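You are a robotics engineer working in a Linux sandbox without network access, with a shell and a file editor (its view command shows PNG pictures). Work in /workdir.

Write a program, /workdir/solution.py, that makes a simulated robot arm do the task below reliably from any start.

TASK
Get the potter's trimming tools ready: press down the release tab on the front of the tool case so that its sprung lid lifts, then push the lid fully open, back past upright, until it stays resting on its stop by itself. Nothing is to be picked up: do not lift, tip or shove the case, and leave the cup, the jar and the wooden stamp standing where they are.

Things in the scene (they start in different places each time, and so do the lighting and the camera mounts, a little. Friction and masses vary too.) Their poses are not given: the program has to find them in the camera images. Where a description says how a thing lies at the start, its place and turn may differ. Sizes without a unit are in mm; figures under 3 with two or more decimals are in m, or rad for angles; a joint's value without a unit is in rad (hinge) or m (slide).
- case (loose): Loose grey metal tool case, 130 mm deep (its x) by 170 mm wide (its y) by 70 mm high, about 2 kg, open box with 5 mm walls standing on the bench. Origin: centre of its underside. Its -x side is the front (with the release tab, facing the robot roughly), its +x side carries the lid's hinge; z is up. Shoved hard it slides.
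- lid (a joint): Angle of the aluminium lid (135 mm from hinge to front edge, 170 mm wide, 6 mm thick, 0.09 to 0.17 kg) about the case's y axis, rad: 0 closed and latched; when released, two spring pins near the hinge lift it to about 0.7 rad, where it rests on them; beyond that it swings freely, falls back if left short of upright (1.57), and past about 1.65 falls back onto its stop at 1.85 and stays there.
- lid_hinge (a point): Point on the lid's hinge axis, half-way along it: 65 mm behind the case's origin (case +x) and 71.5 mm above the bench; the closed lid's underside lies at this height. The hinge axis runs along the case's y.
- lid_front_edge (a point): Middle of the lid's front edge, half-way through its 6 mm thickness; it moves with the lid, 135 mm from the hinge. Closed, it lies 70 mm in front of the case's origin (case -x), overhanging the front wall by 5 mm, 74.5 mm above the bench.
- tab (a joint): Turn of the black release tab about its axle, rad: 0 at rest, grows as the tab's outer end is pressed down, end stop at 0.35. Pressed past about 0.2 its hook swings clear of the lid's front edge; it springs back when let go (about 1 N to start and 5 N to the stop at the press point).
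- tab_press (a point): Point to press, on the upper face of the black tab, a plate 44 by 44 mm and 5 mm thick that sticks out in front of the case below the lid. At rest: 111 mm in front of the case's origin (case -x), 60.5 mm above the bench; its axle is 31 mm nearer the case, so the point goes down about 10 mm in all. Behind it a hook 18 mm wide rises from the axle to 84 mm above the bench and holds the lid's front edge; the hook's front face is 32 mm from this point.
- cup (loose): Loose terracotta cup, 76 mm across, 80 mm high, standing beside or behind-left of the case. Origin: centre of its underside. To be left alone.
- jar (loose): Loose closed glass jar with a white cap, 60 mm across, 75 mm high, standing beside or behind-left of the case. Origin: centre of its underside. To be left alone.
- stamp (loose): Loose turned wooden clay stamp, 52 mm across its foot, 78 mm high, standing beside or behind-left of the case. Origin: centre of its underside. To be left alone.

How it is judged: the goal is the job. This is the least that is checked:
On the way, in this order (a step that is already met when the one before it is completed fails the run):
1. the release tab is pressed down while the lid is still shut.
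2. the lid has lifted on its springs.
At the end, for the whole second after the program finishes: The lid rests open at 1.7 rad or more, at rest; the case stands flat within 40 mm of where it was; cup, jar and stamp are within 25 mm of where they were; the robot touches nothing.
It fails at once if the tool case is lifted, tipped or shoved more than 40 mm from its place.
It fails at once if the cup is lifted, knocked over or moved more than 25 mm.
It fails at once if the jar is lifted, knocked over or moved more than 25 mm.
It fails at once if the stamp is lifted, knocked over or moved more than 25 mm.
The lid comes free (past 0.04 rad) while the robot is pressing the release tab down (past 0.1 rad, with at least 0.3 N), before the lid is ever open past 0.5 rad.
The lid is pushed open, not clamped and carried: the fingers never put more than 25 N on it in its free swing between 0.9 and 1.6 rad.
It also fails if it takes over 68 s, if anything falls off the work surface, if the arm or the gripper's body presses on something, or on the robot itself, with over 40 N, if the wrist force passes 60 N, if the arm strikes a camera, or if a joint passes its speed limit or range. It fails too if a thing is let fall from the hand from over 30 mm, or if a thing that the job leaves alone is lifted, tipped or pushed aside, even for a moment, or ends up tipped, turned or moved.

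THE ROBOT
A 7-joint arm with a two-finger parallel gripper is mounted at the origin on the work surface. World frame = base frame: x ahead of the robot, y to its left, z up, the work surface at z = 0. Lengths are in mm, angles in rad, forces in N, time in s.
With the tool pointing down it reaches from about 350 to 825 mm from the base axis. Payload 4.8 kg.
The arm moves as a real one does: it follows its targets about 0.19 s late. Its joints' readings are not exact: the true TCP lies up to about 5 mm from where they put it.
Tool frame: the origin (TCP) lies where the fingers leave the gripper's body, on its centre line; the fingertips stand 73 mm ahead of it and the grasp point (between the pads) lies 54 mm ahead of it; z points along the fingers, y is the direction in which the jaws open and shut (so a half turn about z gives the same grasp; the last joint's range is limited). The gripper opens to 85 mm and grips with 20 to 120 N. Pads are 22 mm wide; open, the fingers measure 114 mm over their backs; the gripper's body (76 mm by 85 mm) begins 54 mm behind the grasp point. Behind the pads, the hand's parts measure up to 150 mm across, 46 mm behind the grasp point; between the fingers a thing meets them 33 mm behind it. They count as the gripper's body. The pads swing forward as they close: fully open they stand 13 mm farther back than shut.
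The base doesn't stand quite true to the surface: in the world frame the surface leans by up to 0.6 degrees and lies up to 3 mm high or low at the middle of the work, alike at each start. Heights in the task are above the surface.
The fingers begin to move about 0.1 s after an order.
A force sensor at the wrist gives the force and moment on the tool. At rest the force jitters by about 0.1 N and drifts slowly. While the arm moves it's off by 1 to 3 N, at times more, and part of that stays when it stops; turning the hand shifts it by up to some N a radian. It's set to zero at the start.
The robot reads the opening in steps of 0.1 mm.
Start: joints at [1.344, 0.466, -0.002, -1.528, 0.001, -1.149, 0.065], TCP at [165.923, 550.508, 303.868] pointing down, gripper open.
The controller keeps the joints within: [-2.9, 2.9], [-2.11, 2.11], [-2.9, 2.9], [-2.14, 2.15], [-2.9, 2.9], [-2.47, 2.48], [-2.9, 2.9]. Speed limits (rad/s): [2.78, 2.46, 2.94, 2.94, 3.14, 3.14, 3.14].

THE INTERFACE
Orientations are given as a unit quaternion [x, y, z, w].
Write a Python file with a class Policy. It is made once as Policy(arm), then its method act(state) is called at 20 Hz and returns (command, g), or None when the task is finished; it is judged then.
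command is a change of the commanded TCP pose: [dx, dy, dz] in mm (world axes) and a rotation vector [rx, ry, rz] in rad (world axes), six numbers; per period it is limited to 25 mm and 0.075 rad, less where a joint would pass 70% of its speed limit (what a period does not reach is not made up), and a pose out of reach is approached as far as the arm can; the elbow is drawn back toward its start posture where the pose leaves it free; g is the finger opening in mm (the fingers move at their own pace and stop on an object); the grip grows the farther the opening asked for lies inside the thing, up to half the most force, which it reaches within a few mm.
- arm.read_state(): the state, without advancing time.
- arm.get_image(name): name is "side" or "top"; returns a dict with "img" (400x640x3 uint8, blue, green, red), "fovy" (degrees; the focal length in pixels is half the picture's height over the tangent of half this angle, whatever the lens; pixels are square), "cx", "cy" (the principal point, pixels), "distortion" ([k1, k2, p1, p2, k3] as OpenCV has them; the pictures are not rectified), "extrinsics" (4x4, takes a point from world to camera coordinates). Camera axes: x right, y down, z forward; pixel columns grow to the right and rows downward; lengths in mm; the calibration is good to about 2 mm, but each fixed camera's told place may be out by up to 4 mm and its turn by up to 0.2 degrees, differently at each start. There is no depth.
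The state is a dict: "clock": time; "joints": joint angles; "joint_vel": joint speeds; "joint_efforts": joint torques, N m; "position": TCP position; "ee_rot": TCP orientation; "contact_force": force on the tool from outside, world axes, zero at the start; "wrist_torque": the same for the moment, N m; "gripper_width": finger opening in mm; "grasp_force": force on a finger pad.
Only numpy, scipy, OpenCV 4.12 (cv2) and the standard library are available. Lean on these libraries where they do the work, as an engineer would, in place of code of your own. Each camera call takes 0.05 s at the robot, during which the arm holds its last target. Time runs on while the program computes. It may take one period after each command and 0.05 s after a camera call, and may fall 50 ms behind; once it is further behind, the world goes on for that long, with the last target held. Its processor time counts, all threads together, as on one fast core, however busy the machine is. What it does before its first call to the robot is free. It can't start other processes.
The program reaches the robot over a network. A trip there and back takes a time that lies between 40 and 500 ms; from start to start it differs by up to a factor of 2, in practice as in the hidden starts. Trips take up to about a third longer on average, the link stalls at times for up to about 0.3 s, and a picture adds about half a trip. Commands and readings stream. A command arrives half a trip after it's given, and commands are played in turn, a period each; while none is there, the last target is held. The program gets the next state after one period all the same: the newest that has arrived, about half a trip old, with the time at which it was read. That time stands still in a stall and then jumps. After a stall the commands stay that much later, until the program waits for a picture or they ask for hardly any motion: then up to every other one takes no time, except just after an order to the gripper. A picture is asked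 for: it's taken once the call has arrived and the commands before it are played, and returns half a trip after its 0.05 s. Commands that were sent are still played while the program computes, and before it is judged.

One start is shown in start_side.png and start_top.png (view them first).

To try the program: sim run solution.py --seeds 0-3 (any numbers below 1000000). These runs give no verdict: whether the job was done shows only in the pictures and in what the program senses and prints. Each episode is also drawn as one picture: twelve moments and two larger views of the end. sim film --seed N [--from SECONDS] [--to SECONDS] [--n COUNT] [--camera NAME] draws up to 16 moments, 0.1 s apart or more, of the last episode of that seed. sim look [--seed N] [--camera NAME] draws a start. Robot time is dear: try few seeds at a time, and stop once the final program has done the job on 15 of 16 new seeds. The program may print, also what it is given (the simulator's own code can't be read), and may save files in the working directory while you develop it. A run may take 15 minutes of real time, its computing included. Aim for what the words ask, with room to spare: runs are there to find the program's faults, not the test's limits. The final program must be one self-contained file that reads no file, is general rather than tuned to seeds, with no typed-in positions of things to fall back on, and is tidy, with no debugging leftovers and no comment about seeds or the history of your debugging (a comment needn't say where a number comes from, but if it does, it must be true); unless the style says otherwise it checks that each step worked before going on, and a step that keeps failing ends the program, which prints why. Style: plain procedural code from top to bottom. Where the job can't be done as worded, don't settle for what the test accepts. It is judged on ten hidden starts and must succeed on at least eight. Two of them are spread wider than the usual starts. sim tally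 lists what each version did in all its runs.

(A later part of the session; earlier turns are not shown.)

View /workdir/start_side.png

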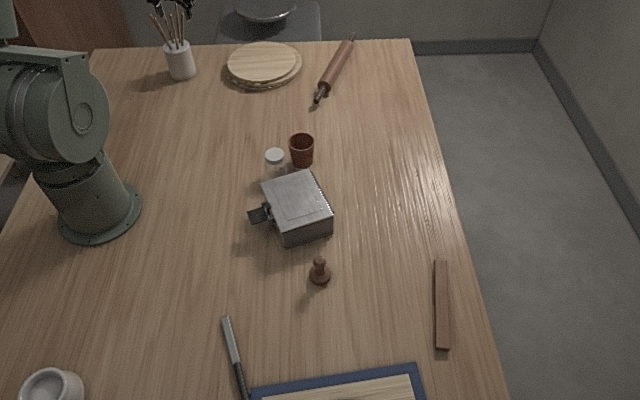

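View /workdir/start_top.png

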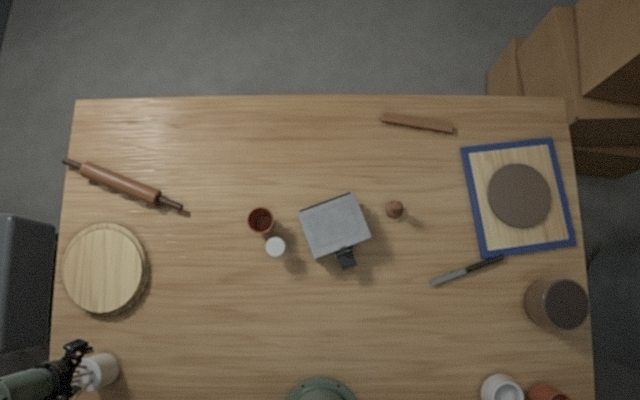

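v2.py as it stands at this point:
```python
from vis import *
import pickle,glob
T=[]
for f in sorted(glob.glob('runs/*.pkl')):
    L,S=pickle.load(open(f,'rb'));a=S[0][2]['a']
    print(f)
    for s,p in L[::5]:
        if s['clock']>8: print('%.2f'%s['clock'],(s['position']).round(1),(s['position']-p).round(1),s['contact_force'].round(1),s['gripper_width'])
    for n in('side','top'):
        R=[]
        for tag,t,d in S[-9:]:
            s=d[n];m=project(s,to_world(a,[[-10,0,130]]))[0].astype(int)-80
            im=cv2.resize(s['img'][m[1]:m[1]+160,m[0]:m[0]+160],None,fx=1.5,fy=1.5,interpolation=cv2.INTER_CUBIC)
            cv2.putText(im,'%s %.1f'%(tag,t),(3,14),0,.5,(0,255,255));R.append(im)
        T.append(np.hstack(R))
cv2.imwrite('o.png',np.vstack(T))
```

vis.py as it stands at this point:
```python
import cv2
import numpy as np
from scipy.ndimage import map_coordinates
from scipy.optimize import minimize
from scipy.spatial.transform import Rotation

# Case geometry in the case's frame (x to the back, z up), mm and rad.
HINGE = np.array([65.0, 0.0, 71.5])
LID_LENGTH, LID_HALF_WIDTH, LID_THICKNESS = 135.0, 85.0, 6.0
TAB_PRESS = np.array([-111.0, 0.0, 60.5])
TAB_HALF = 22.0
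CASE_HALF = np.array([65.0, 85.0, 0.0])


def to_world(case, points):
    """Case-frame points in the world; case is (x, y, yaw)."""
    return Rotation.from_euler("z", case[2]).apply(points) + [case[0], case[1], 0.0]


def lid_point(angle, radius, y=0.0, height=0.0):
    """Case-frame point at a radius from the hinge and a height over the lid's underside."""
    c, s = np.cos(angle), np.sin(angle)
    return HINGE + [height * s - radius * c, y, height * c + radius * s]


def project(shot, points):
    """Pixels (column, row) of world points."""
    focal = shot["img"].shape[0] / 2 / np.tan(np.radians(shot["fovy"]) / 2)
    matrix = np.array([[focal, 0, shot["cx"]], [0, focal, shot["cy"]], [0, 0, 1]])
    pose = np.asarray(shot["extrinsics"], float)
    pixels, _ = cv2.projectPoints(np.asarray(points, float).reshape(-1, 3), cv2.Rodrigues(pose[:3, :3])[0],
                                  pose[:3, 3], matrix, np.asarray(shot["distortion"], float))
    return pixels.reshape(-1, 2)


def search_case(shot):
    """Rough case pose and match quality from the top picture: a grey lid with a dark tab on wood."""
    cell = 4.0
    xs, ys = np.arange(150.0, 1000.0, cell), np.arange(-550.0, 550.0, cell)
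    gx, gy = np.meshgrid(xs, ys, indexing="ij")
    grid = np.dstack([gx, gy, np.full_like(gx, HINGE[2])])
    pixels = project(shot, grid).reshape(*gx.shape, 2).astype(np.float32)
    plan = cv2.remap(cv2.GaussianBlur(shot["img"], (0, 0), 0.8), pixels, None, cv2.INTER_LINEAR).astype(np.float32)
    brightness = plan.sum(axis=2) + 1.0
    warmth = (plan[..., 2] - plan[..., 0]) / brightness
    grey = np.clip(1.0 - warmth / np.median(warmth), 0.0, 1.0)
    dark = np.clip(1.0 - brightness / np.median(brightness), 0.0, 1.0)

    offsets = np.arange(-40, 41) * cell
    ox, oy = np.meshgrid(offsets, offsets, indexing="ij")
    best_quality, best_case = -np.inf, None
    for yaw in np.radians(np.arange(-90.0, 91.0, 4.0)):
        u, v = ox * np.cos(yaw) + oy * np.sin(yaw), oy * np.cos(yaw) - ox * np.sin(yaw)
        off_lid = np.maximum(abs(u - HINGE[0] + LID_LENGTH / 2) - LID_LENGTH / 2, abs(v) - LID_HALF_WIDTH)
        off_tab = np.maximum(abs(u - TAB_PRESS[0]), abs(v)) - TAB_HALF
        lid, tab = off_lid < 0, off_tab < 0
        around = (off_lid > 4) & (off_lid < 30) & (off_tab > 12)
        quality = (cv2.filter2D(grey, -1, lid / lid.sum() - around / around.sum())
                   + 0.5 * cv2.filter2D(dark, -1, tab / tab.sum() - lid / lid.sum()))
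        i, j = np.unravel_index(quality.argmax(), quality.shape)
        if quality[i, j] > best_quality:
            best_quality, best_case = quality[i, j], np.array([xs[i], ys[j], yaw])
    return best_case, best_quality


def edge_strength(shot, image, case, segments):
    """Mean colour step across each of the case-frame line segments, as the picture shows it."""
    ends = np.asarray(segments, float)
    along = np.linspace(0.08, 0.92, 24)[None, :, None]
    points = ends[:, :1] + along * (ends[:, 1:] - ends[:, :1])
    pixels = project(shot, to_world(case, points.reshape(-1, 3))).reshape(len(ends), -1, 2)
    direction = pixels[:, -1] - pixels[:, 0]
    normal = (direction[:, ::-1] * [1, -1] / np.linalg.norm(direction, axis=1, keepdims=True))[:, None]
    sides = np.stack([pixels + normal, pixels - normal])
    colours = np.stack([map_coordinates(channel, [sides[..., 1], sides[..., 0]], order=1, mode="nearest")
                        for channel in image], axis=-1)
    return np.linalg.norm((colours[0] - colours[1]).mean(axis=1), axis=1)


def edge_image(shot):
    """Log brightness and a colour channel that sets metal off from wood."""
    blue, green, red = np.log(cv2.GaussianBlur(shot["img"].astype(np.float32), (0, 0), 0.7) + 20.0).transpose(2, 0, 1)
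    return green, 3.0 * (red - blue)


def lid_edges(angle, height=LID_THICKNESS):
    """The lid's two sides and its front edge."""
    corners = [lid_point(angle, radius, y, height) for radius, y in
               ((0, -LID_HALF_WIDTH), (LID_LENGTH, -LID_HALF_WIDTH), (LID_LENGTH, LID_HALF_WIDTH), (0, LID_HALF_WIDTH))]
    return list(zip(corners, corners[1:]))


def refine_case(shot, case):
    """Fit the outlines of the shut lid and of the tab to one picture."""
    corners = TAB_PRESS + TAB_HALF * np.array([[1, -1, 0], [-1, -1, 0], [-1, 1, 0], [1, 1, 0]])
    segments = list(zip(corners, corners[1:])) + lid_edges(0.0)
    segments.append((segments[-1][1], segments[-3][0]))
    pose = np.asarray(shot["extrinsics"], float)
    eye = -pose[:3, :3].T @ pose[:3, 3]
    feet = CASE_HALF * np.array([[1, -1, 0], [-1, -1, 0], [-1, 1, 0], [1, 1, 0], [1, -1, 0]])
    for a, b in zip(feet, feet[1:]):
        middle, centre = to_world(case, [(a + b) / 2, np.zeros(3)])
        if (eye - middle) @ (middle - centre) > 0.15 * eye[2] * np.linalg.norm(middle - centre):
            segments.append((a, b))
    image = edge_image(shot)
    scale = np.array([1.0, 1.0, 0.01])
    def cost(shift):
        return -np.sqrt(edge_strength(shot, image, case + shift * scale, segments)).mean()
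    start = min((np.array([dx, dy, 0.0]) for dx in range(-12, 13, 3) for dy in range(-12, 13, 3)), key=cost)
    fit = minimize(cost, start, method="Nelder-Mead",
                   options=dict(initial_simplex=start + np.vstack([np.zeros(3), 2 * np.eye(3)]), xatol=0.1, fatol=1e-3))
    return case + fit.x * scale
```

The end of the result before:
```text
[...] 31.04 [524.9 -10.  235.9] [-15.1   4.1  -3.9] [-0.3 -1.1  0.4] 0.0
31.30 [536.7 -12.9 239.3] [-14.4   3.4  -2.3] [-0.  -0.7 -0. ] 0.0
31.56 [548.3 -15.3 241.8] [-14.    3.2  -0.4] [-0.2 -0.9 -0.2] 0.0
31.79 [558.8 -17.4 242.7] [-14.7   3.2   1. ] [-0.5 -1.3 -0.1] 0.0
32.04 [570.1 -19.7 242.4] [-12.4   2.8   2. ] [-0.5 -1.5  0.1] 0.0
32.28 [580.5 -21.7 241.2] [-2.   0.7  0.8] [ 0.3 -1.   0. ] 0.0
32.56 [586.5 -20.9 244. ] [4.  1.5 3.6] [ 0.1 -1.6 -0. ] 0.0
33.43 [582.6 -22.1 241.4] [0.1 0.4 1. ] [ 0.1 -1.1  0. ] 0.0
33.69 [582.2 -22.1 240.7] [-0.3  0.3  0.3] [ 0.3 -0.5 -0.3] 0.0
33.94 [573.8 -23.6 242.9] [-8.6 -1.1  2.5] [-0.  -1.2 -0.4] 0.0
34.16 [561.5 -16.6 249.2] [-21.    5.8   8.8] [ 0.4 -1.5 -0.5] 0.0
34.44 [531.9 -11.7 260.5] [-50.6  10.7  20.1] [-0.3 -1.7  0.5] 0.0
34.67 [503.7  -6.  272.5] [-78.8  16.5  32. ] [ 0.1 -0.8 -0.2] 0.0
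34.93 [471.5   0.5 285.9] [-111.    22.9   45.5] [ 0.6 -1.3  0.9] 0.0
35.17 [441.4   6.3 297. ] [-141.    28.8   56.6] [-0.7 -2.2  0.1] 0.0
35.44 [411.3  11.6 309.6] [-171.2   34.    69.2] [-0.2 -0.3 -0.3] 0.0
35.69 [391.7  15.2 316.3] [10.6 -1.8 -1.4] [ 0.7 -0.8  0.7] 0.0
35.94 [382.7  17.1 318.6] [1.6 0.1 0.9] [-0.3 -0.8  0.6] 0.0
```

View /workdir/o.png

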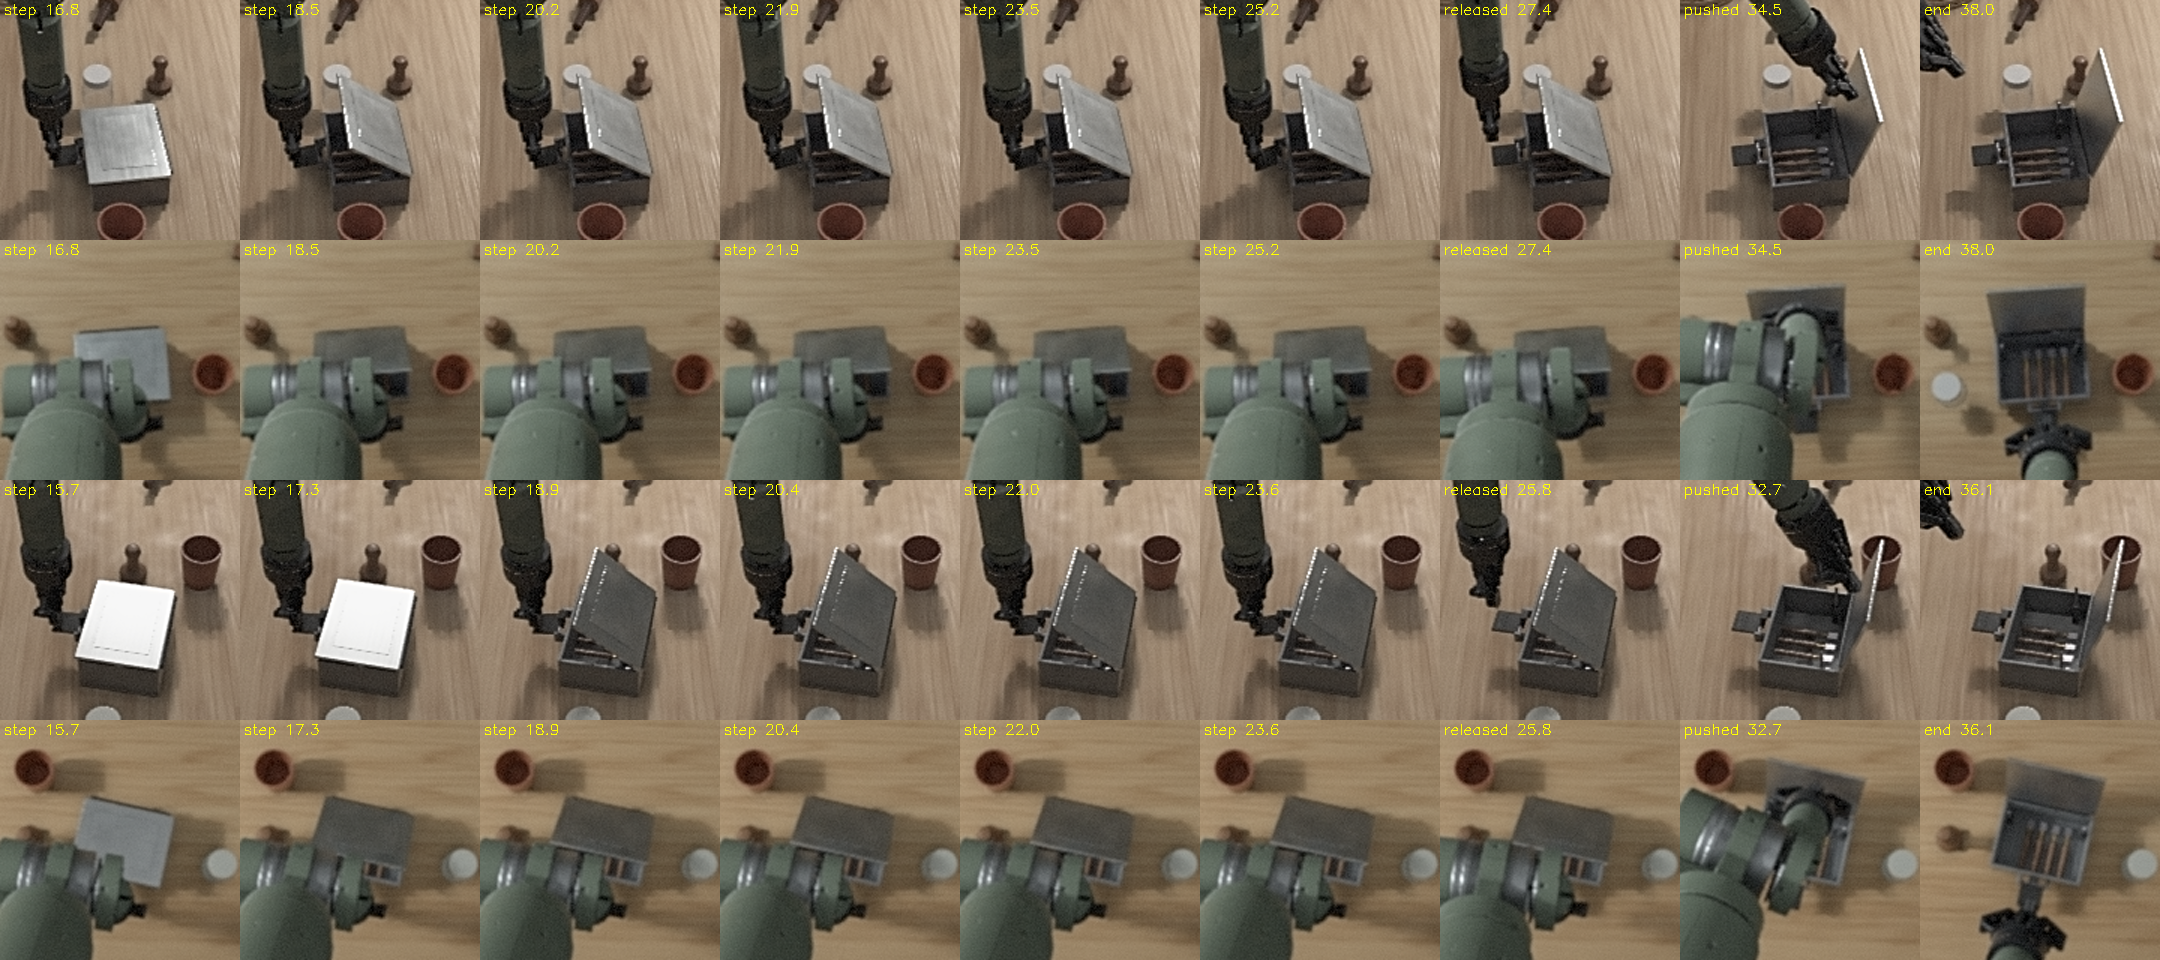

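```bash
cd /workdir; cat > v3.py <<'E'
from vis import *
import pickle,glob,time
np.set_printoptions(precision=2,suppress=True,linewidth=200)
A=np.arange(.4,1.96,.02)
def scores(first,now,case):
    seg=[e for a in A for h in (0,6) for e in lid_edges(a,h)]
    im=edge_image(now);ch=[a-b for a,b in zip(im,edge_image(first))]
    s=np.minimum(edge_strength(now,im,case,seg),edge_strength(now,ch,case,seg))
    return np.sqrt(s.reshape(len(A),2,3).max(1)).mean(1)
for f in sorted(glob.glob('runs/*.pkl')):
    L,S=pickle.load(open(f,'rb'));I=S[0][2]
    for s,p in L[::45]: print(round(s['clock'],1),s['joints'],abs(s['joint_vel']).max().round(2))
    for tag,t,d in S[1:]:
        t0=time.process_time()
        a=scores(I['side'],d['side'],I['b']);b=scores(I['top'],d['top'],I['a'])
        print(tag,round(t,1),*['| %.2f %.2f med %.2f'%(A[x.argmax()],x.max(),np.median(x)) for x in(a,b,(a+b)/2)],round(time.process_time()-t0,2))
E
python3 v3.py
```

```text
0.0 [ 1.34  0.47 -0.   -1.53  0.   -1.15  0.06] 0.0
3.3 [ 1.07  0.27 -0.27 -1.8   0.08 -1.09  0.07] 0.43
5.6 [ 0.34  0.46 -0.28 -1.73  0.15 -0.97 -0.06] 0.31
8.6 [ 0.25  0.58 -0.16 -1.85  0.13 -0.72 -0.05] 0.02
10.8 [ 0.22  0.58 -0.12 -1.86  0.1  -0.71 -0.02] 0.01
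13.0 [ 0.21  0.58 -0.1  -1.87  0.09 -0.69 -0.01] 0.0
16.1 [ 0.2   0.59 -0.09 -1.87  0.08 -0.68 -0.01] 0.0
19.8 [ 0.2   0.59 -0.09 -1.88  0.08 -0.67 -0.01] 0.02
23.5 [ 0.2   0.6  -0.09 -1.88  0.08 -0.66 -0.01] 0.0
27.2 [ 0.2   0.52 -0.1  -1.85  0.07 -0.77  0.  ] 0.1
30.2 [ 0.31  0.42 -0.23 -2.13  0.75 -0.1  -0.67] 0.15
32.4 [ 0.45  0.51 -0.42 -1.88  0.57 -0.31 -0.43] 0.14
35.5 [ 0.32  0.55 -0.26 -1.72  0.29 -0.37 -0.18] 0.0
37.8 [ 0.7   0.17 -0.55 -2.09  0.08 -0.38  0.05] 0.31
hover 7.2 | 1.40 0.12 med 0.09 | 0.92 0.25 med 0.11 | 0.76 0.16 med 0.10 0.03
step 15.1 | 1.32 0.15 med 0.08 | 0.52 0.26 med 0.09 | 0.44 0.17 med 0.10 0.03
step 16.8 | 1.36 0.13 med 0.09 | 0.44 0.25 med 0.10 | 0.58 0.17 med 0.10 0.03
step 18.5 | 0.70 0.74 med 0.23 | 0.62 0.45 med 0.32 | 0.66 0.58 med 0.27 0.03
step 20.2 | 0.70 0.74 med 0.23 | 0.62 0.45 med 0.32 | 0.66 0.58 med 0.27 0.03
step 21.9 | 0.70 0.74 med 0.23 | 0.62 0.44 med 0.31 | 0.66 0.58 med 0.27 0.03
step 23.5 | 0.70 0.74 med 0.23 | 0.62 0.45 med 0.32 | 0.66 0.58 med 0.27 0.03
step 25.2 | 0.70 0.74 med 0.23 | 0.62 0.45 med 0.31 | 0.66 0.58 med 0.27 0.03
released 27.4 | 0.70 0.74 med 0.23 | 0.62 0.45 med 0.33 | 0.66 0.58 med 0.28 0.03
pushed 34.5 | 1.78 0.59 med 0.33 | 1.76 0.53 med 0.31 | 1.78 0.56 med 0.30 0.03
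end 38.0 | 1.84 0.64 med 0.21 | 1.80 0.56 med 0.38 | 1.80 0.59 med 0.29 0.03
0.0 [ 1.34  0.47 -0.   -1.53  0.   -1.15  0.06] 0.0
3.0 [ 1.15  0.21 -0.31 -1.87  0.07 -1.07  0.24] 0.33
5.2 [ 0.44  0.35 -0.4  -1.88  0.16 -0.94  0.16] 0.31
8.2 [ 0.35  0.53 -0.3  -2.    0.25 -0.65  0.08] 0.0
10.4 [ 0.34  0.54 -0.3  -2.    0.25 -0.64  0.07] 0.04
12.7 [ 0.34  0.55 -0.29 -2.    0.26 -0.63  0.07] 0.0
14.9 [ 0.34  0.55 -0.29 -2.    0.26 -0.62  0.07] 0.0
18.4 [ 0.33  0.56 -0.29 -2.01  0.26 -0.61  0.06] 0.02
21.9 [ 0.33  0.57 -0.28 -2.01  0.27 -0.59  0.06] 0.0
25.4 [ 0.36  0.49 -0.32 -1.98  0.23 -0.7   0.09] 0.14
28.3 [ 0.8   0.62 -0.83 -2.13  1.39 -0.27 -0.94] 0.12
30.5 [ 0.82  0.72 -0.98 -1.91  1.13 -0.46 -0.64] 0.2
33.4 [ 0.55  0.59 -0.62 -1.81  0.56 -0.37 -0.18] 0.0
35.7 [ 1.48  0.45 -1.28 -2.13  0.43 -0.43  0.18] 0.4
hover 6.9 | 1.66 0.15 med 0.07 | 0.40 0.22 med 0.08 | 0.40 0.16 med 0.09 0.03
step 15.7 | 1.64 0.17 med 0.07 | 0.40 0.21 med 0.09 | 0.44 0.16 med 0.09 0.03
step 17.3 | 0.48 0.17 med 0.08 | 0.60 0.50 med 0.34 | 0.54 0.32 med 0.21 0.03
step 18.9 | 0.74 0.53 med 0.19 | 0.70 0.52 med 0.33 | 0.66 0.51 med 0.25 0.03
step 20.4 | 0.74 0.53 med 0.19 | 0.70 0.53 med 0.33 | 0.66 0.51 med 0.26 0.03
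step 22.0 | 0.74 0.54 med 0.21 | 0.70 0.54 med 0.34 | 0.66 0.52 med 0.26 0.03
step 23.6 | 0.74 0.53 med 0.20 | 0.70 0.54 med 0.33 | 0.66 0.52 med 0.26 0.03
released 25.8 | 0.74 0.53 med 0.20 | 0.70 0.49 med 0.33 | 0.66 0.50 med 0.26 0.03
pushed 32.7 | 1.84 0.70 med 0.37 | 1.82 0.50 med 0.29 | 1.84 0.60 med 0.33 0.03
end 36.1 | 1.84 0.70 med 0.24 | 1.84 0.50 med 0.30 | 1.84 0.60 med 0.26 0.03
```

```bash
cd /workdir; cat > solution.py <<'E'
"""Open the tool case: find it, press its release tab, then push the lid over onto its stop.

All the work is done with the fingers shut. Lengths are in mm, angles in rad, forces in N.
The steps are generators that yield one pose change per control period; open_case() is the job.
"""
from types import SimpleNamespace

import cv2
import numpy as np
from scipy.ndimage import map_coordinates
from scipy.optimize import minimize
from scipy.spatial.transform import Rotation

# The case, in its own frame: x to the back, z up. Its pose is (x, y, yaw) in the world.
CASE_HALF = np.array([65.0, 85.0, 0.0])
HINGE = np.array([65.0, 0.0, 71.5])
LID_LENGTH, LID_HALF_WIDTH, LID_THICKNESS = 135.0, 85.0, 6.0
LID_OPEN = 1.7
TAB_PRESS = np.array([-111.0, 0.0, 60.5])
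TAB_HALF = 22.0

# The robot. Its "tip" is the edge of the shut fingertips that faces the back of the case.
PERIOD = 0.05
TIP_IN_TOOL = np.array([11.0, 0.0, 73.0])
TURN_SPEED = 0.6
ARRIVED = 3.0

# Seeing.
CAMERAS = ("top", "side")
MIN_CASE_MATCH = 0.6
MAX_VIEW_GAP = 25.0
MIN_LID_EDGE = 0.33

# Pressing and pushing.
TRAVEL_HEIGHT, CLEAR_HEIGHT = 250.0, 115.0
PRESS_FROM, PRESS_TO, PRESS_STEP = 11.0, -20.0, 2.0
PRESS_FORCE_LIMIT = 6.0
PUSH_RADIUS, PUSH_TILT, PUSH_RATE = 115.0, 0.2, 0.35
PUSH_ENDS = (1.76, 1.81, 1.85)
PUSH_FORCE_LIMIT = 8.0
LAST_TRY_BY = 45.0


class StepFailed(Exception):
    """A step that could not be made to work."""


# ---------------------------------------------------------------- geometry

def to_world(case, points):
    """World positions of case-frame points."""
    return Rotation.from_euler("z", case[2]).apply(points) + [case[0], case[1], 0.0]


def lid_point(angle, radius, y=0.0, height=0.0):
    """Case-frame point at a radius from the hinge and a height over the lid's underside."""
    c, s = np.cos(angle), np.sin(angle)
    return HINGE + [height * s - radius * c, y, height * c + radius * s]


def lid_edges(angle, height):
    """The lid's right, front, left and hinge edges."""
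    corners = [lid_point(angle, radius, side * LID_HALF_WIDTH, height)
               for radius, side in ((0, -1), (LID_LENGTH, -1), (LID_LENGTH, 1), (0, 1), (0, -1))]
    return list(zip(corners, corners[1:]))


def level_edges(centre, half):
    """The right, front, left and back edges of a level rectangle."""
    corners = centre + half * np.array([[1, -1, 0], [-1, -1, 0], [-1, 1, 0], [1, 1, 0], [1, -1, 0]])
    return list(zip(corners, corners[1:]))


def hand_pose(case, tip, tilt=0.0):
    """TCP pose that puts the tip at a case-frame point, the fingers tilted toward the case's back."""
    rotation = Rotation.from_euler("ZYX", [case[2], -tilt, np.pi])
    return to_world(case, tip) - rotation.apply(TIP_IN_TOOL), rotation


# ---------------------------------------------------------------- vision

def project(shot, points):
    """Pixels (column, row) of world points."""
    focal = shot["img"].shape[0] / 2 / np.tan(np.radians(shot["fovy"]) / 2)
    matrix = np.array([[focal, 0, shot["cx"]], [0, focal, shot["cy"]], [0, 0, 1]])
    pose = np.asarray(shot["extrinsics"], float)
    pixels, _ = cv2.projectPoints(points.reshape(-1, 3), cv2.Rodrigues(pose[:3, :3])[0], pose[:3, 3],
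                                  matrix, np.asarray(shot["distortion"], float))
    return pixels.reshape(*points.shape[:-1], 2)


def search_case(shot):
    """Rough case pose and match quality from the top picture: a grey lid and a dark tab on wood."""
    cell = 4.0
    xs, ys = np.arange(150.0, 1000.0, cell), np.arange(-550.0, 550.0, cell)
    gx, gy = np.meshgrid(xs, ys, indexing="ij")
    pixels = project(shot, np.dstack([gx, gy, np.full_like(gx, HINGE[2])])).astype(np.float32)
    plan = cv2.remap(cv2.GaussianBlur(shot["img"], (0, 0), 0.8), pixels, None, cv2.INTER_LINEAR)
    plan = plan.astype(np.float32)
    brightness = plan.sum(axis=2) + 1.0
    warmth = (plan[..., 2] - plan[..., 0]) / brightness
    grey = np.clip(1.0 - warmth / np.median(warmth), 0.0, 1.0)
    dark = np.clip(1.0 - brightness / np.median(brightness), 0.0, 1.0)

    offsets = np.arange(-40, 41) * cell
    ox, oy = np.meshgrid(offsets, offsets, indexing="ij")
    best_case, best_match = None, -np.inf
    for yaw in np.radians(np.arange(-90.0, 91.0, 4.0)):
        u, v = ox * np.cos(yaw) + oy * np.sin(yaw), oy * np.cos(yaw) - ox * np.sin(yaw)
        off_lid = np.maximum(abs(u - HINGE[0] + LID_LENGTH / 2) - LID_LENGTH / 2, abs(v) - LID_HALF_WIDTH)
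        off_tab = np.maximum(abs(u - TAB_PRESS[0]), abs(v)) - TAB_HALF
        lid, tab, around = (mask / mask.sum() for mask in
                            (off_lid < 0, off_tab < 0, (off_lid > 4) & (off_lid < 30) & (off_tab > 12)))
        match = cv2.filter2D(grey, -1, lid - around) + 0.5 * cv2.filter2D(dark, -1, tab - lid)
        i, j = np.unravel_index(match.argmax(), match.shape)
        if match[i, j] > best_match:
            best_case, best_match = np.array([xs[i], ys[j], yaw]), match[i, j]
    return best_case, best_match


def tones(shot):
    """Two channels: log brightness, and a colour ratio that sets metal off from wood."""
    smooth = cv2.GaussianBlur(shot["img"].astype(np.float32), (0, 0), 0.7)
    blue, green, red = np.log(smooth + 20.0).transpose(2, 0, 1)
    return np.stack([green, 3.0 * (red - blue)])


def edge_strength(shot, channels, case, edges):
    """Mean step of the channels across each of the case-frame edges."""
    ends = np.asarray(edges)
    points = ends[:, :1] + np.linspace(0.08, 0.92, 24)[:, None] * (ends[:, 1:] - ends[:, :1])
    pixels = project(shot, to_world(case, points.reshape(-1, 3)).reshape(points.shape))
    along = pixels[:, -1:] - pixels[:, :1]
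    across = along[..., ::-1] * [1, -1] / np.linalg.norm(along, axis=-1, keepdims=True)
    sides = np.stack([pixels + across, pixels - across])
    values = np.stack([map_coordinates(channel, [sides[..., 1], sides[..., 0]], order=1, mode="nearest")
                       for channel in channels], axis=-1)
    return np.sqrt(np.linalg.norm((values[0] - values[1]).mean(axis=1), axis=1))


def refine_case(shot, case):
    """Case pose that best lays the edges of the shut lid, the tab and the foot on one picture."""
    edges = lid_edges(0.0, LID_THICKNESS) + level_edges(TAB_PRESS, TAB_HALF)[:3]
    eye = np.linalg.inv(shot["extrinsics"])[:3, 3]
    for a, b in level_edges(np.zeros(3), CASE_HALF):
        middle, centre = to_world(case, [(a + b) / 2, np.zeros(3)])
        outward = (middle - centre) / np.linalg.norm(middle - centre)
        if (eye - middle) @ outward > 0.15 * eye[2]:
            edges.append((a, b))
    channels = tones(shot)
    scale = np.array([1.0, 1.0, 0.01])

    def cost(shift):
        return -edge_strength(shot, channels, case + shift * scale, edges).mean()

    start = min((np.array([dx, dy, 0.0]) for dx in range(-15, 16, 3) for dy in range(-15, 16, 3)), key=cost)
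    simplex = start + np.vstack([np.zeros(3), 2.0 * np.eye(3)])
    fit = minimize(cost, start, method="Nelder-Mead", options=dict(initial_simplex=simplex, xatol=0.1, fatol=1e-3))
    return case + fit.x * scale


def find_case(arm):
    """The case's pose, and for each camera its picture of the shut case and the pose it sees."""
    for _ in range(3):
        top, side = arm.get_image("top"), arm.get_image("side")
        rough, match = search_case(top)
        if match < MIN_CASE_MATCH:
            continue
        by_top = refine_case(top, rough)
        by_side = refine_case(side, by_top)
        if np.linalg.norm(by_top[:2] - by_side[:2]) < MAX_VIEW_GAP:
            return (by_top + by_side) / 2, {"top": (tones(top), by_top), "side": (tones(side), by_side)}
    raise StepFailed("the case was not found in both pictures")


def raised_lid_angle(arm, views, cameras):
    """The lid's angle, from edges that were not there while it was shut; None if it is not raised."""
    angles = np.arange(0.4, 1.96, 0.02)
    edges = [edge for angle in angles for height in (0.0, LID_THICKNESS) for edge in lid_edges(angle, height)[:3]]
    scores = []
    for name in cameras:
        shot = arm.get_image(name)
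        shut, case = views[name]
        now = tones(shot)
        strength = np.minimum(edge_strength(shot, now, case, edges), edge_strength(shot, now - shut, case, edges))
        scores.append(strength.reshape(len(angles), 2, 3).max(axis=1).mean(axis=1))
    score = np.mean(scores, axis=0)
    return angles[score.argmax()] if score.max() > MIN_LID_EDGE else None


# ---------------------------------------------------------------- motion

def command(robot, position, rotation):
    """The pose change that brings the commanded pose to the given one."""
    change = np.r_[position - robot.position, (rotation * robot.rotation.inv()).as_rotvec()]
    robot.position, robot.rotation = position, rotation
    return change


def hold(seconds):
    for _ in range(round(seconds / PERIOD)):
        yield np.zeros(6)


def glide(robot, position, rotation, speed):
    """Command a straight move that starts and ends gently, at no more than the given speed."""
    origin, facing = robot.position, robot.rotation
    shift, turn = position - origin, (rotation * facing.inv()).as_rotvec()
    seconds = 1.5 * max(np.linalg.norm(shift) / speed, np.linalg.norm(turn) / TURN_SPEED)
    for t in np.linspace(0.0, 1.0, int(seconds / PERIOD) + 2)[1:]:
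        share = t * t * (3.0 - 2.0 * t)
        yield command(robot, origin + share * shift, Rotation.from_rotvec(share * turn) * facing)


def go_to(robot, position, rotation, speed):
    """Move, wait for the arm to arrive, and make up whatever it fell short."""
    for _ in range(3):
        yield from glide(robot, position, rotation, speed)
        for _ in range(round(2.0 / PERIOD)):
            yield np.zeros(6)
            reached, facing = np.array(robot.state["position"]), Rotation.from_quat(robot.state["ee_rot"])
            if np.linalg.norm(reached - position) < ARRIVED and (rotation * facing.inv()).magnitude() < 0.02:
                return
        robot.position, robot.rotation = reached, facing
    raise StepFailed(f"the arm cannot reach {np.round(position)}")


def force(robot):
    return np.array(robot.state["contact_force"])


# ---------------------------------------------------------------- the job

def press_tab(robot, case, views):
    """Press the tab a step at a time until the lid is seen to lift; returns the lid's angle or None."""
    yield from go_to(robot, *hand_pose(case, TAB_PRESS + [0.0, 0.0, PRESS_FROM]), 150.0)
    yield from hold(0.4)
    unloaded = force(robot)
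    for height in np.arange(PRESS_FROM - PRESS_STEP, PRESS_TO, -PRESS_STEP):
        yield from glide(robot, *hand_pose(case, TAB_PRESS + [0.0, 0.0, height]), 20.0)
        yield from hold(0.35)
        lifted = raised_lid_angle(robot.arm, views, ["side"]) is not None
        yield from hold(PERIOD)
        load = (force(robot) - unloaded)[2]
        if lifted or load > PRESS_FORCE_LIMIT:
            break
    print(f"pressed to {height:+.0f} mm from the tab's rest height, with {load:.1f} N")
    yield from go_to(robot, *hand_pose(case, [TAB_PRESS[0], 0.0, CLEAR_HEIGHT]), 80.0)
    return raised_lid_angle(robot.arm, views, ["side"])


def push_lid(robot, case, angle, end):
    """Bring the tip in under the raised lid's edge and sweep it round the hinge to the end angle."""
    start = np.clip(angle - 0.32, 0.33, 0.5)
    yield from go_to(robot, *hand_pose(case, lid_point(start, PUSH_RADIUS), PUSH_TILT), 70.0)
    unloaded = force(robot)
    for sweep in np.linspace(start, end, round((end - start) / PUSH_RATE / PERIOD))[1:]:
        if np.linalg.norm(force(robot) - unloaded) > PUSH_FORCE_LIMIT:
            print(f"the lid resists near {sweep:.2f} rad, backing off")
            break
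        yield command(robot, *hand_pose(case, lid_point(sweep, PUSH_RADIUS), PUSH_TILT))
    else:
        yield from hold(0.8)
    # Going back the way it came lets a lid that did not tip over down gently.
    for back in np.linspace(sweep, start, 40)[1:]:
        yield command(robot, *hand_pose(case, lid_point(back, PUSH_RADIUS), PUSH_TILT))
    yield from glide(robot, *hand_pose(case, [TAB_PRESS[0], 0.0, CLEAR_HEIGHT]), 120.0)


def open_case(robot):
    case, views = find_case(robot.arm)
    print(f"case at ({case[0]:.0f}, {case[1]:.0f}) mm, turned {case[2]:.2f} rad")
    lookout = robot.position + [0.0, 0.0, 40.0], robot.rotation
    overhead = hand_pose(case, [TAB_PRESS[0], 0.0, TRAVEL_HEIGHT])
    yield from glide(robot, *lookout, 150.0)
    robot.opening = 0.0

    angle = None
    for end in PUSH_ENDS:
        yield from go_to(robot, *overhead, 330.0)
        if robot.state["gripper_width"] > 5.0:
            raise StepFailed("the fingers did not shut")

        if angle is None:
            angle = yield from press_tab(robot, case, views)
        else:
            yield from glide(robot, *hand_pose(case, [TAB_PRESS[0], 0.0, CLEAR_HEIGHT]), 150.0)
        if angle is not None:
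            print(f"lid lifted to {angle:.2f} rad")
            yield from push_lid(robot, case, angle, end)

        yield from glide(robot, *overhead, 200.0)
        yield from go_to(robot, *lookout, 330.0)
        angle = raised_lid_angle(robot.arm, views, CAMERAS)
        if angle is not None and angle >= LID_OPEN:
            print(f"done: the lid rests open at {angle:.2f} rad")
            return
        trouble = "the lid did not lift" if angle is None else f"the lid is only at {angle:.2f} rad"
        print(trouble)
        if robot.state["clock"] > LAST_TRY_BY:
            raise StepFailed(f"{trouble} and there is no time for another try")
    raise StepFailed(f"{trouble} after {len(PUSH_ENDS)} tries")


class Policy:
    def __init__(self, arm):
        state = arm.read_state()
        self.robot = SimpleNamespace(arm=arm, state=state, opening=85.0, position=np.array(state["position"]),
                                     rotation=Rotation.from_quat(state["ee_rot"]))
        self.steps = open_case(self.robot)

    def act(self, state):
        self.robot.state = state
        try:
            return next(self.steps), self.robot.opening
        except StepFailed as reason:
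            print(f"giving up: {reason}")
        except StopIteration:
            pass
        return None
E
cat > wrap.txt <<'E'

import pickle,time
_P=Policy
class _Arm:
    def __init__(s,a): s.a=a;s.shots=[];s.t=0
    def read_state(s): return s.a.read_state()
    def get_image(s,n):
        i=s.a.get_image(n);s.shots.append((n,s.t,i));return i
class Policy(_P):
    def __init__(s,arm): s.A=_Arm(arm);s.L=[];_P.__init__(s,s.A)
    def act(s,st):
        s.A.t=st['clock'];s.L.append((st,s.robot.position.copy()));o=_P.act(s,st)
        if o is None:
            f='/workdir/runs2/r%d.pkl'%(time.time_ns()//1000);pickle.dump((s.L,s.A.shots),open(f,'wb'));print(f)
        return o
E
mkdir -p runs2; cat solution.py wrap.txt > dev.py; sim run dev.py --seeds 0,1,2,4
cat > v4.py <<'E'
import solution as S,pickle,glob,numpy as np,cv2,sys
np.set_printoptions(precision=2,suppress=True,linewidth=220)
A=np.arange(.4,1.96,.02);E=[e for a in A for h in (0,6.) for e in S.lid_edges(a,h)[:3]]
class Arm:
    def __init__(s,l): s.l=iter(l)
    def get_image(s,n): return next(s.l)[2]
T=[]
for f in sorted(glob.glob('runs2/*.pkl'))[int(sys.argv[1]):]:
    L,H=pickle.load(open(f,'rb'));case,V=S.find_case(Arm(H))
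    J=np.array([s['joints'] for s,p in L]);print(f,case,V['top'][1]-V['side'][1],'q4',J[:,3].min().round(2),'q6',J[:,5].max().round(2))
    o=[]
    for n,t,sh in H[2:]:
        now=S.tones(sh);sc=np.minimum(S.edge_strength(sh,now,V[n][1],E),S.edge_strength(sh,now-V[n][0],V[n][1],E)).reshape(-1,2,3).max(1).mean(1)
        o.append('%s%.0f:%.2f@%.2f'%(n[0],t,sc.max(),A[sc.argmax()]))
    print('  ',*o)
    tp=[t for n,t,_ in H if t<H[-1][1]-3][-1]
    F=np.array([s['contact_force'] for s,p in L if s['clock']>tp]);print('   push force dev',np.linalg.norm(F-F[0],axis=1).max().round(1))
    R=[]
    for n,t,sh in [H[0],H[1]]+H[-5:]:
        m=S.project(sh,S.to_world(case,[[-10,0,120.]]))[0].astype(int)-80;m=np.maximum(m,0)
        im=cv2.resize(sh['img'][m[1]:m[1]+160,m[0]:m[0]+160],(240,240),interpolation=cv2.INTER_CUBIC);cv2.putText(im,'%.1f'%t,(3,14),0,.5,(0,255,255));R.append(im)
    T.append(np.hstack(R))
cv2.imwrite('o.png',np.vstack(T))
E
python3 v4.py 0
```

View /workdir/o.png

```text
seed 0: ran (36.26 s, 0.3 s of it while the program computed)
  peaks (forces smoothed over 0.04 s; joint_speed as a share of its limit): {'wrist_N': 3.61, 'joint_speed': 0.16}
  printed:
    case at (627, -39) mm, turned -0.39 rad
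    pressed to -5 mm from the tab's rest height, with 2.4 N
    lid lifted to 0.76 rad
    done: the lid rests open at 1.84 rad
    /workdir/runs2/r1799221279948242.pkl
seed 1: ran (33.12 s, 0.29 s of it while the program computed)
  peaks (forces smoothed over 0.04 s; joint_speed as a share of its limit): {'wrist_N': 3.17, 'joint_speed': 0.2}
  printed:
    case at (536, 144) mm, turned 0.72 rad
    pressed to -5 mm from the tab's rest height, with 2.2 N
    lid lifted to 0.72 rad
    done: the lid rests open at 1.82 rad
    /workdir/runs2/r1799221278395336.pkl
seed 2: ran (32.09 s, 0.29 s of it while the program computed)
  peaks (forces smoothed over 0.04 s; joint_speed as a share of its limit): {'wrist_N': 3.58, 'joint_speed': 0.23}
  printed:
    case at (535, -65) mm, turned 0.04 rad
    pressed to -5 mm from the tab's rest height, with 3.0 N
    lid lifted to 0.70 rad
    done: the lid rests open at 1.84 rad
    /workdir/runs2/r1799221279084745.pkl
seed 4: ran (34.49 s, 0.31 s of it while the program computed)
  peaks (forces smoothed over 0.04 s; joint_speed as a share of its limit): {'wrist_N': 2.82, 'joint_speed': 0.14}
  printed:
    case at (609, 112) mm, turned -0.25 rad
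    pressed to -5 mm from the tab's rest height, with 2.2 N
    lid lifted to 0.80 rad
    done: the lid rests open at 1.84 rad
    /workdir/runs2/r1799221279769079.pkl
seed 0 drawn, picture: /workdir/pics/film_18_0.png
seed 1 drawn, picture: /workdir/pics/film_18_1.png
seed 2 drawn, picture: /workdir/pics/film_18_2.png
seed 4 drawn, picture: /workdir/pics/film_18_4.png
4 run
runs2/r1799221278395336.pkl [535.88 143.7    0.72] [-6.83 10.46  0.02] q4 -1.98 q6 -0.6
   s8:0.19@0.66 s9:0.20@0.66 s10:0.21@0.66 s11:0.21@0.64 s12:0.20@0.64 s13:0.20@0.60 s14:0.22@0.54 s15:0.69@0.52 s17:0.63@0.72 t31:0.55@1.84 s31:0.62@1.82
   push force dev 2.6
runs2/r1799221279084745.pkl [534.76 -64.59   0.04] [ 1.61 -2.12 -0.01] q4 -2.05 q6 -0.52
   s8:0.11@1.50 s9:0.11@0.94 s10:0.11@0.94 s11:0.12@0.92 s12:0.12@0.94 s13:0.18@0.64 s13:0.13@0.40 s14:0.60@0.54 s16:0.56@0.70 t30:0.54@1.84 s30:0.57@1.78
   push force dev 2.6
runs2/r1799221279769079.pkl [608.89 112.21  -0.25] [-0.13 -3.15  0.  ] q4 -1.84 q6 -0.64
   s9:0.08@1.68 s10:0.08@1.68 s11:0.08@1.68 s12:0.08@1.68 s13:0.08@1.68 s14:0.10@0.40 s15:0.11@0.40 s16:0.45@0.40 s18:0.51@0.80 t32:0.48@1.82 s32:0.51@1.84
   push force dev 3.2
runs2/r1799221279948242.pkl [627.15 -38.84  -0.39] [ 7.45 -1.37  0.01] q4 -1.89 q6 -0.62
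   s9:0.10@1.88 s10:0.10@1.82 s11:0.10@0.42 s13:0.10@1.90 s14:0.09@1.90 s15:0.10@1.94 s16:0.14@0.46 s17:0.64@0.76 s19:0.64@0.76 t34:0.51@1.84 s34:0.62@1.84
   push force dev 7.2
```

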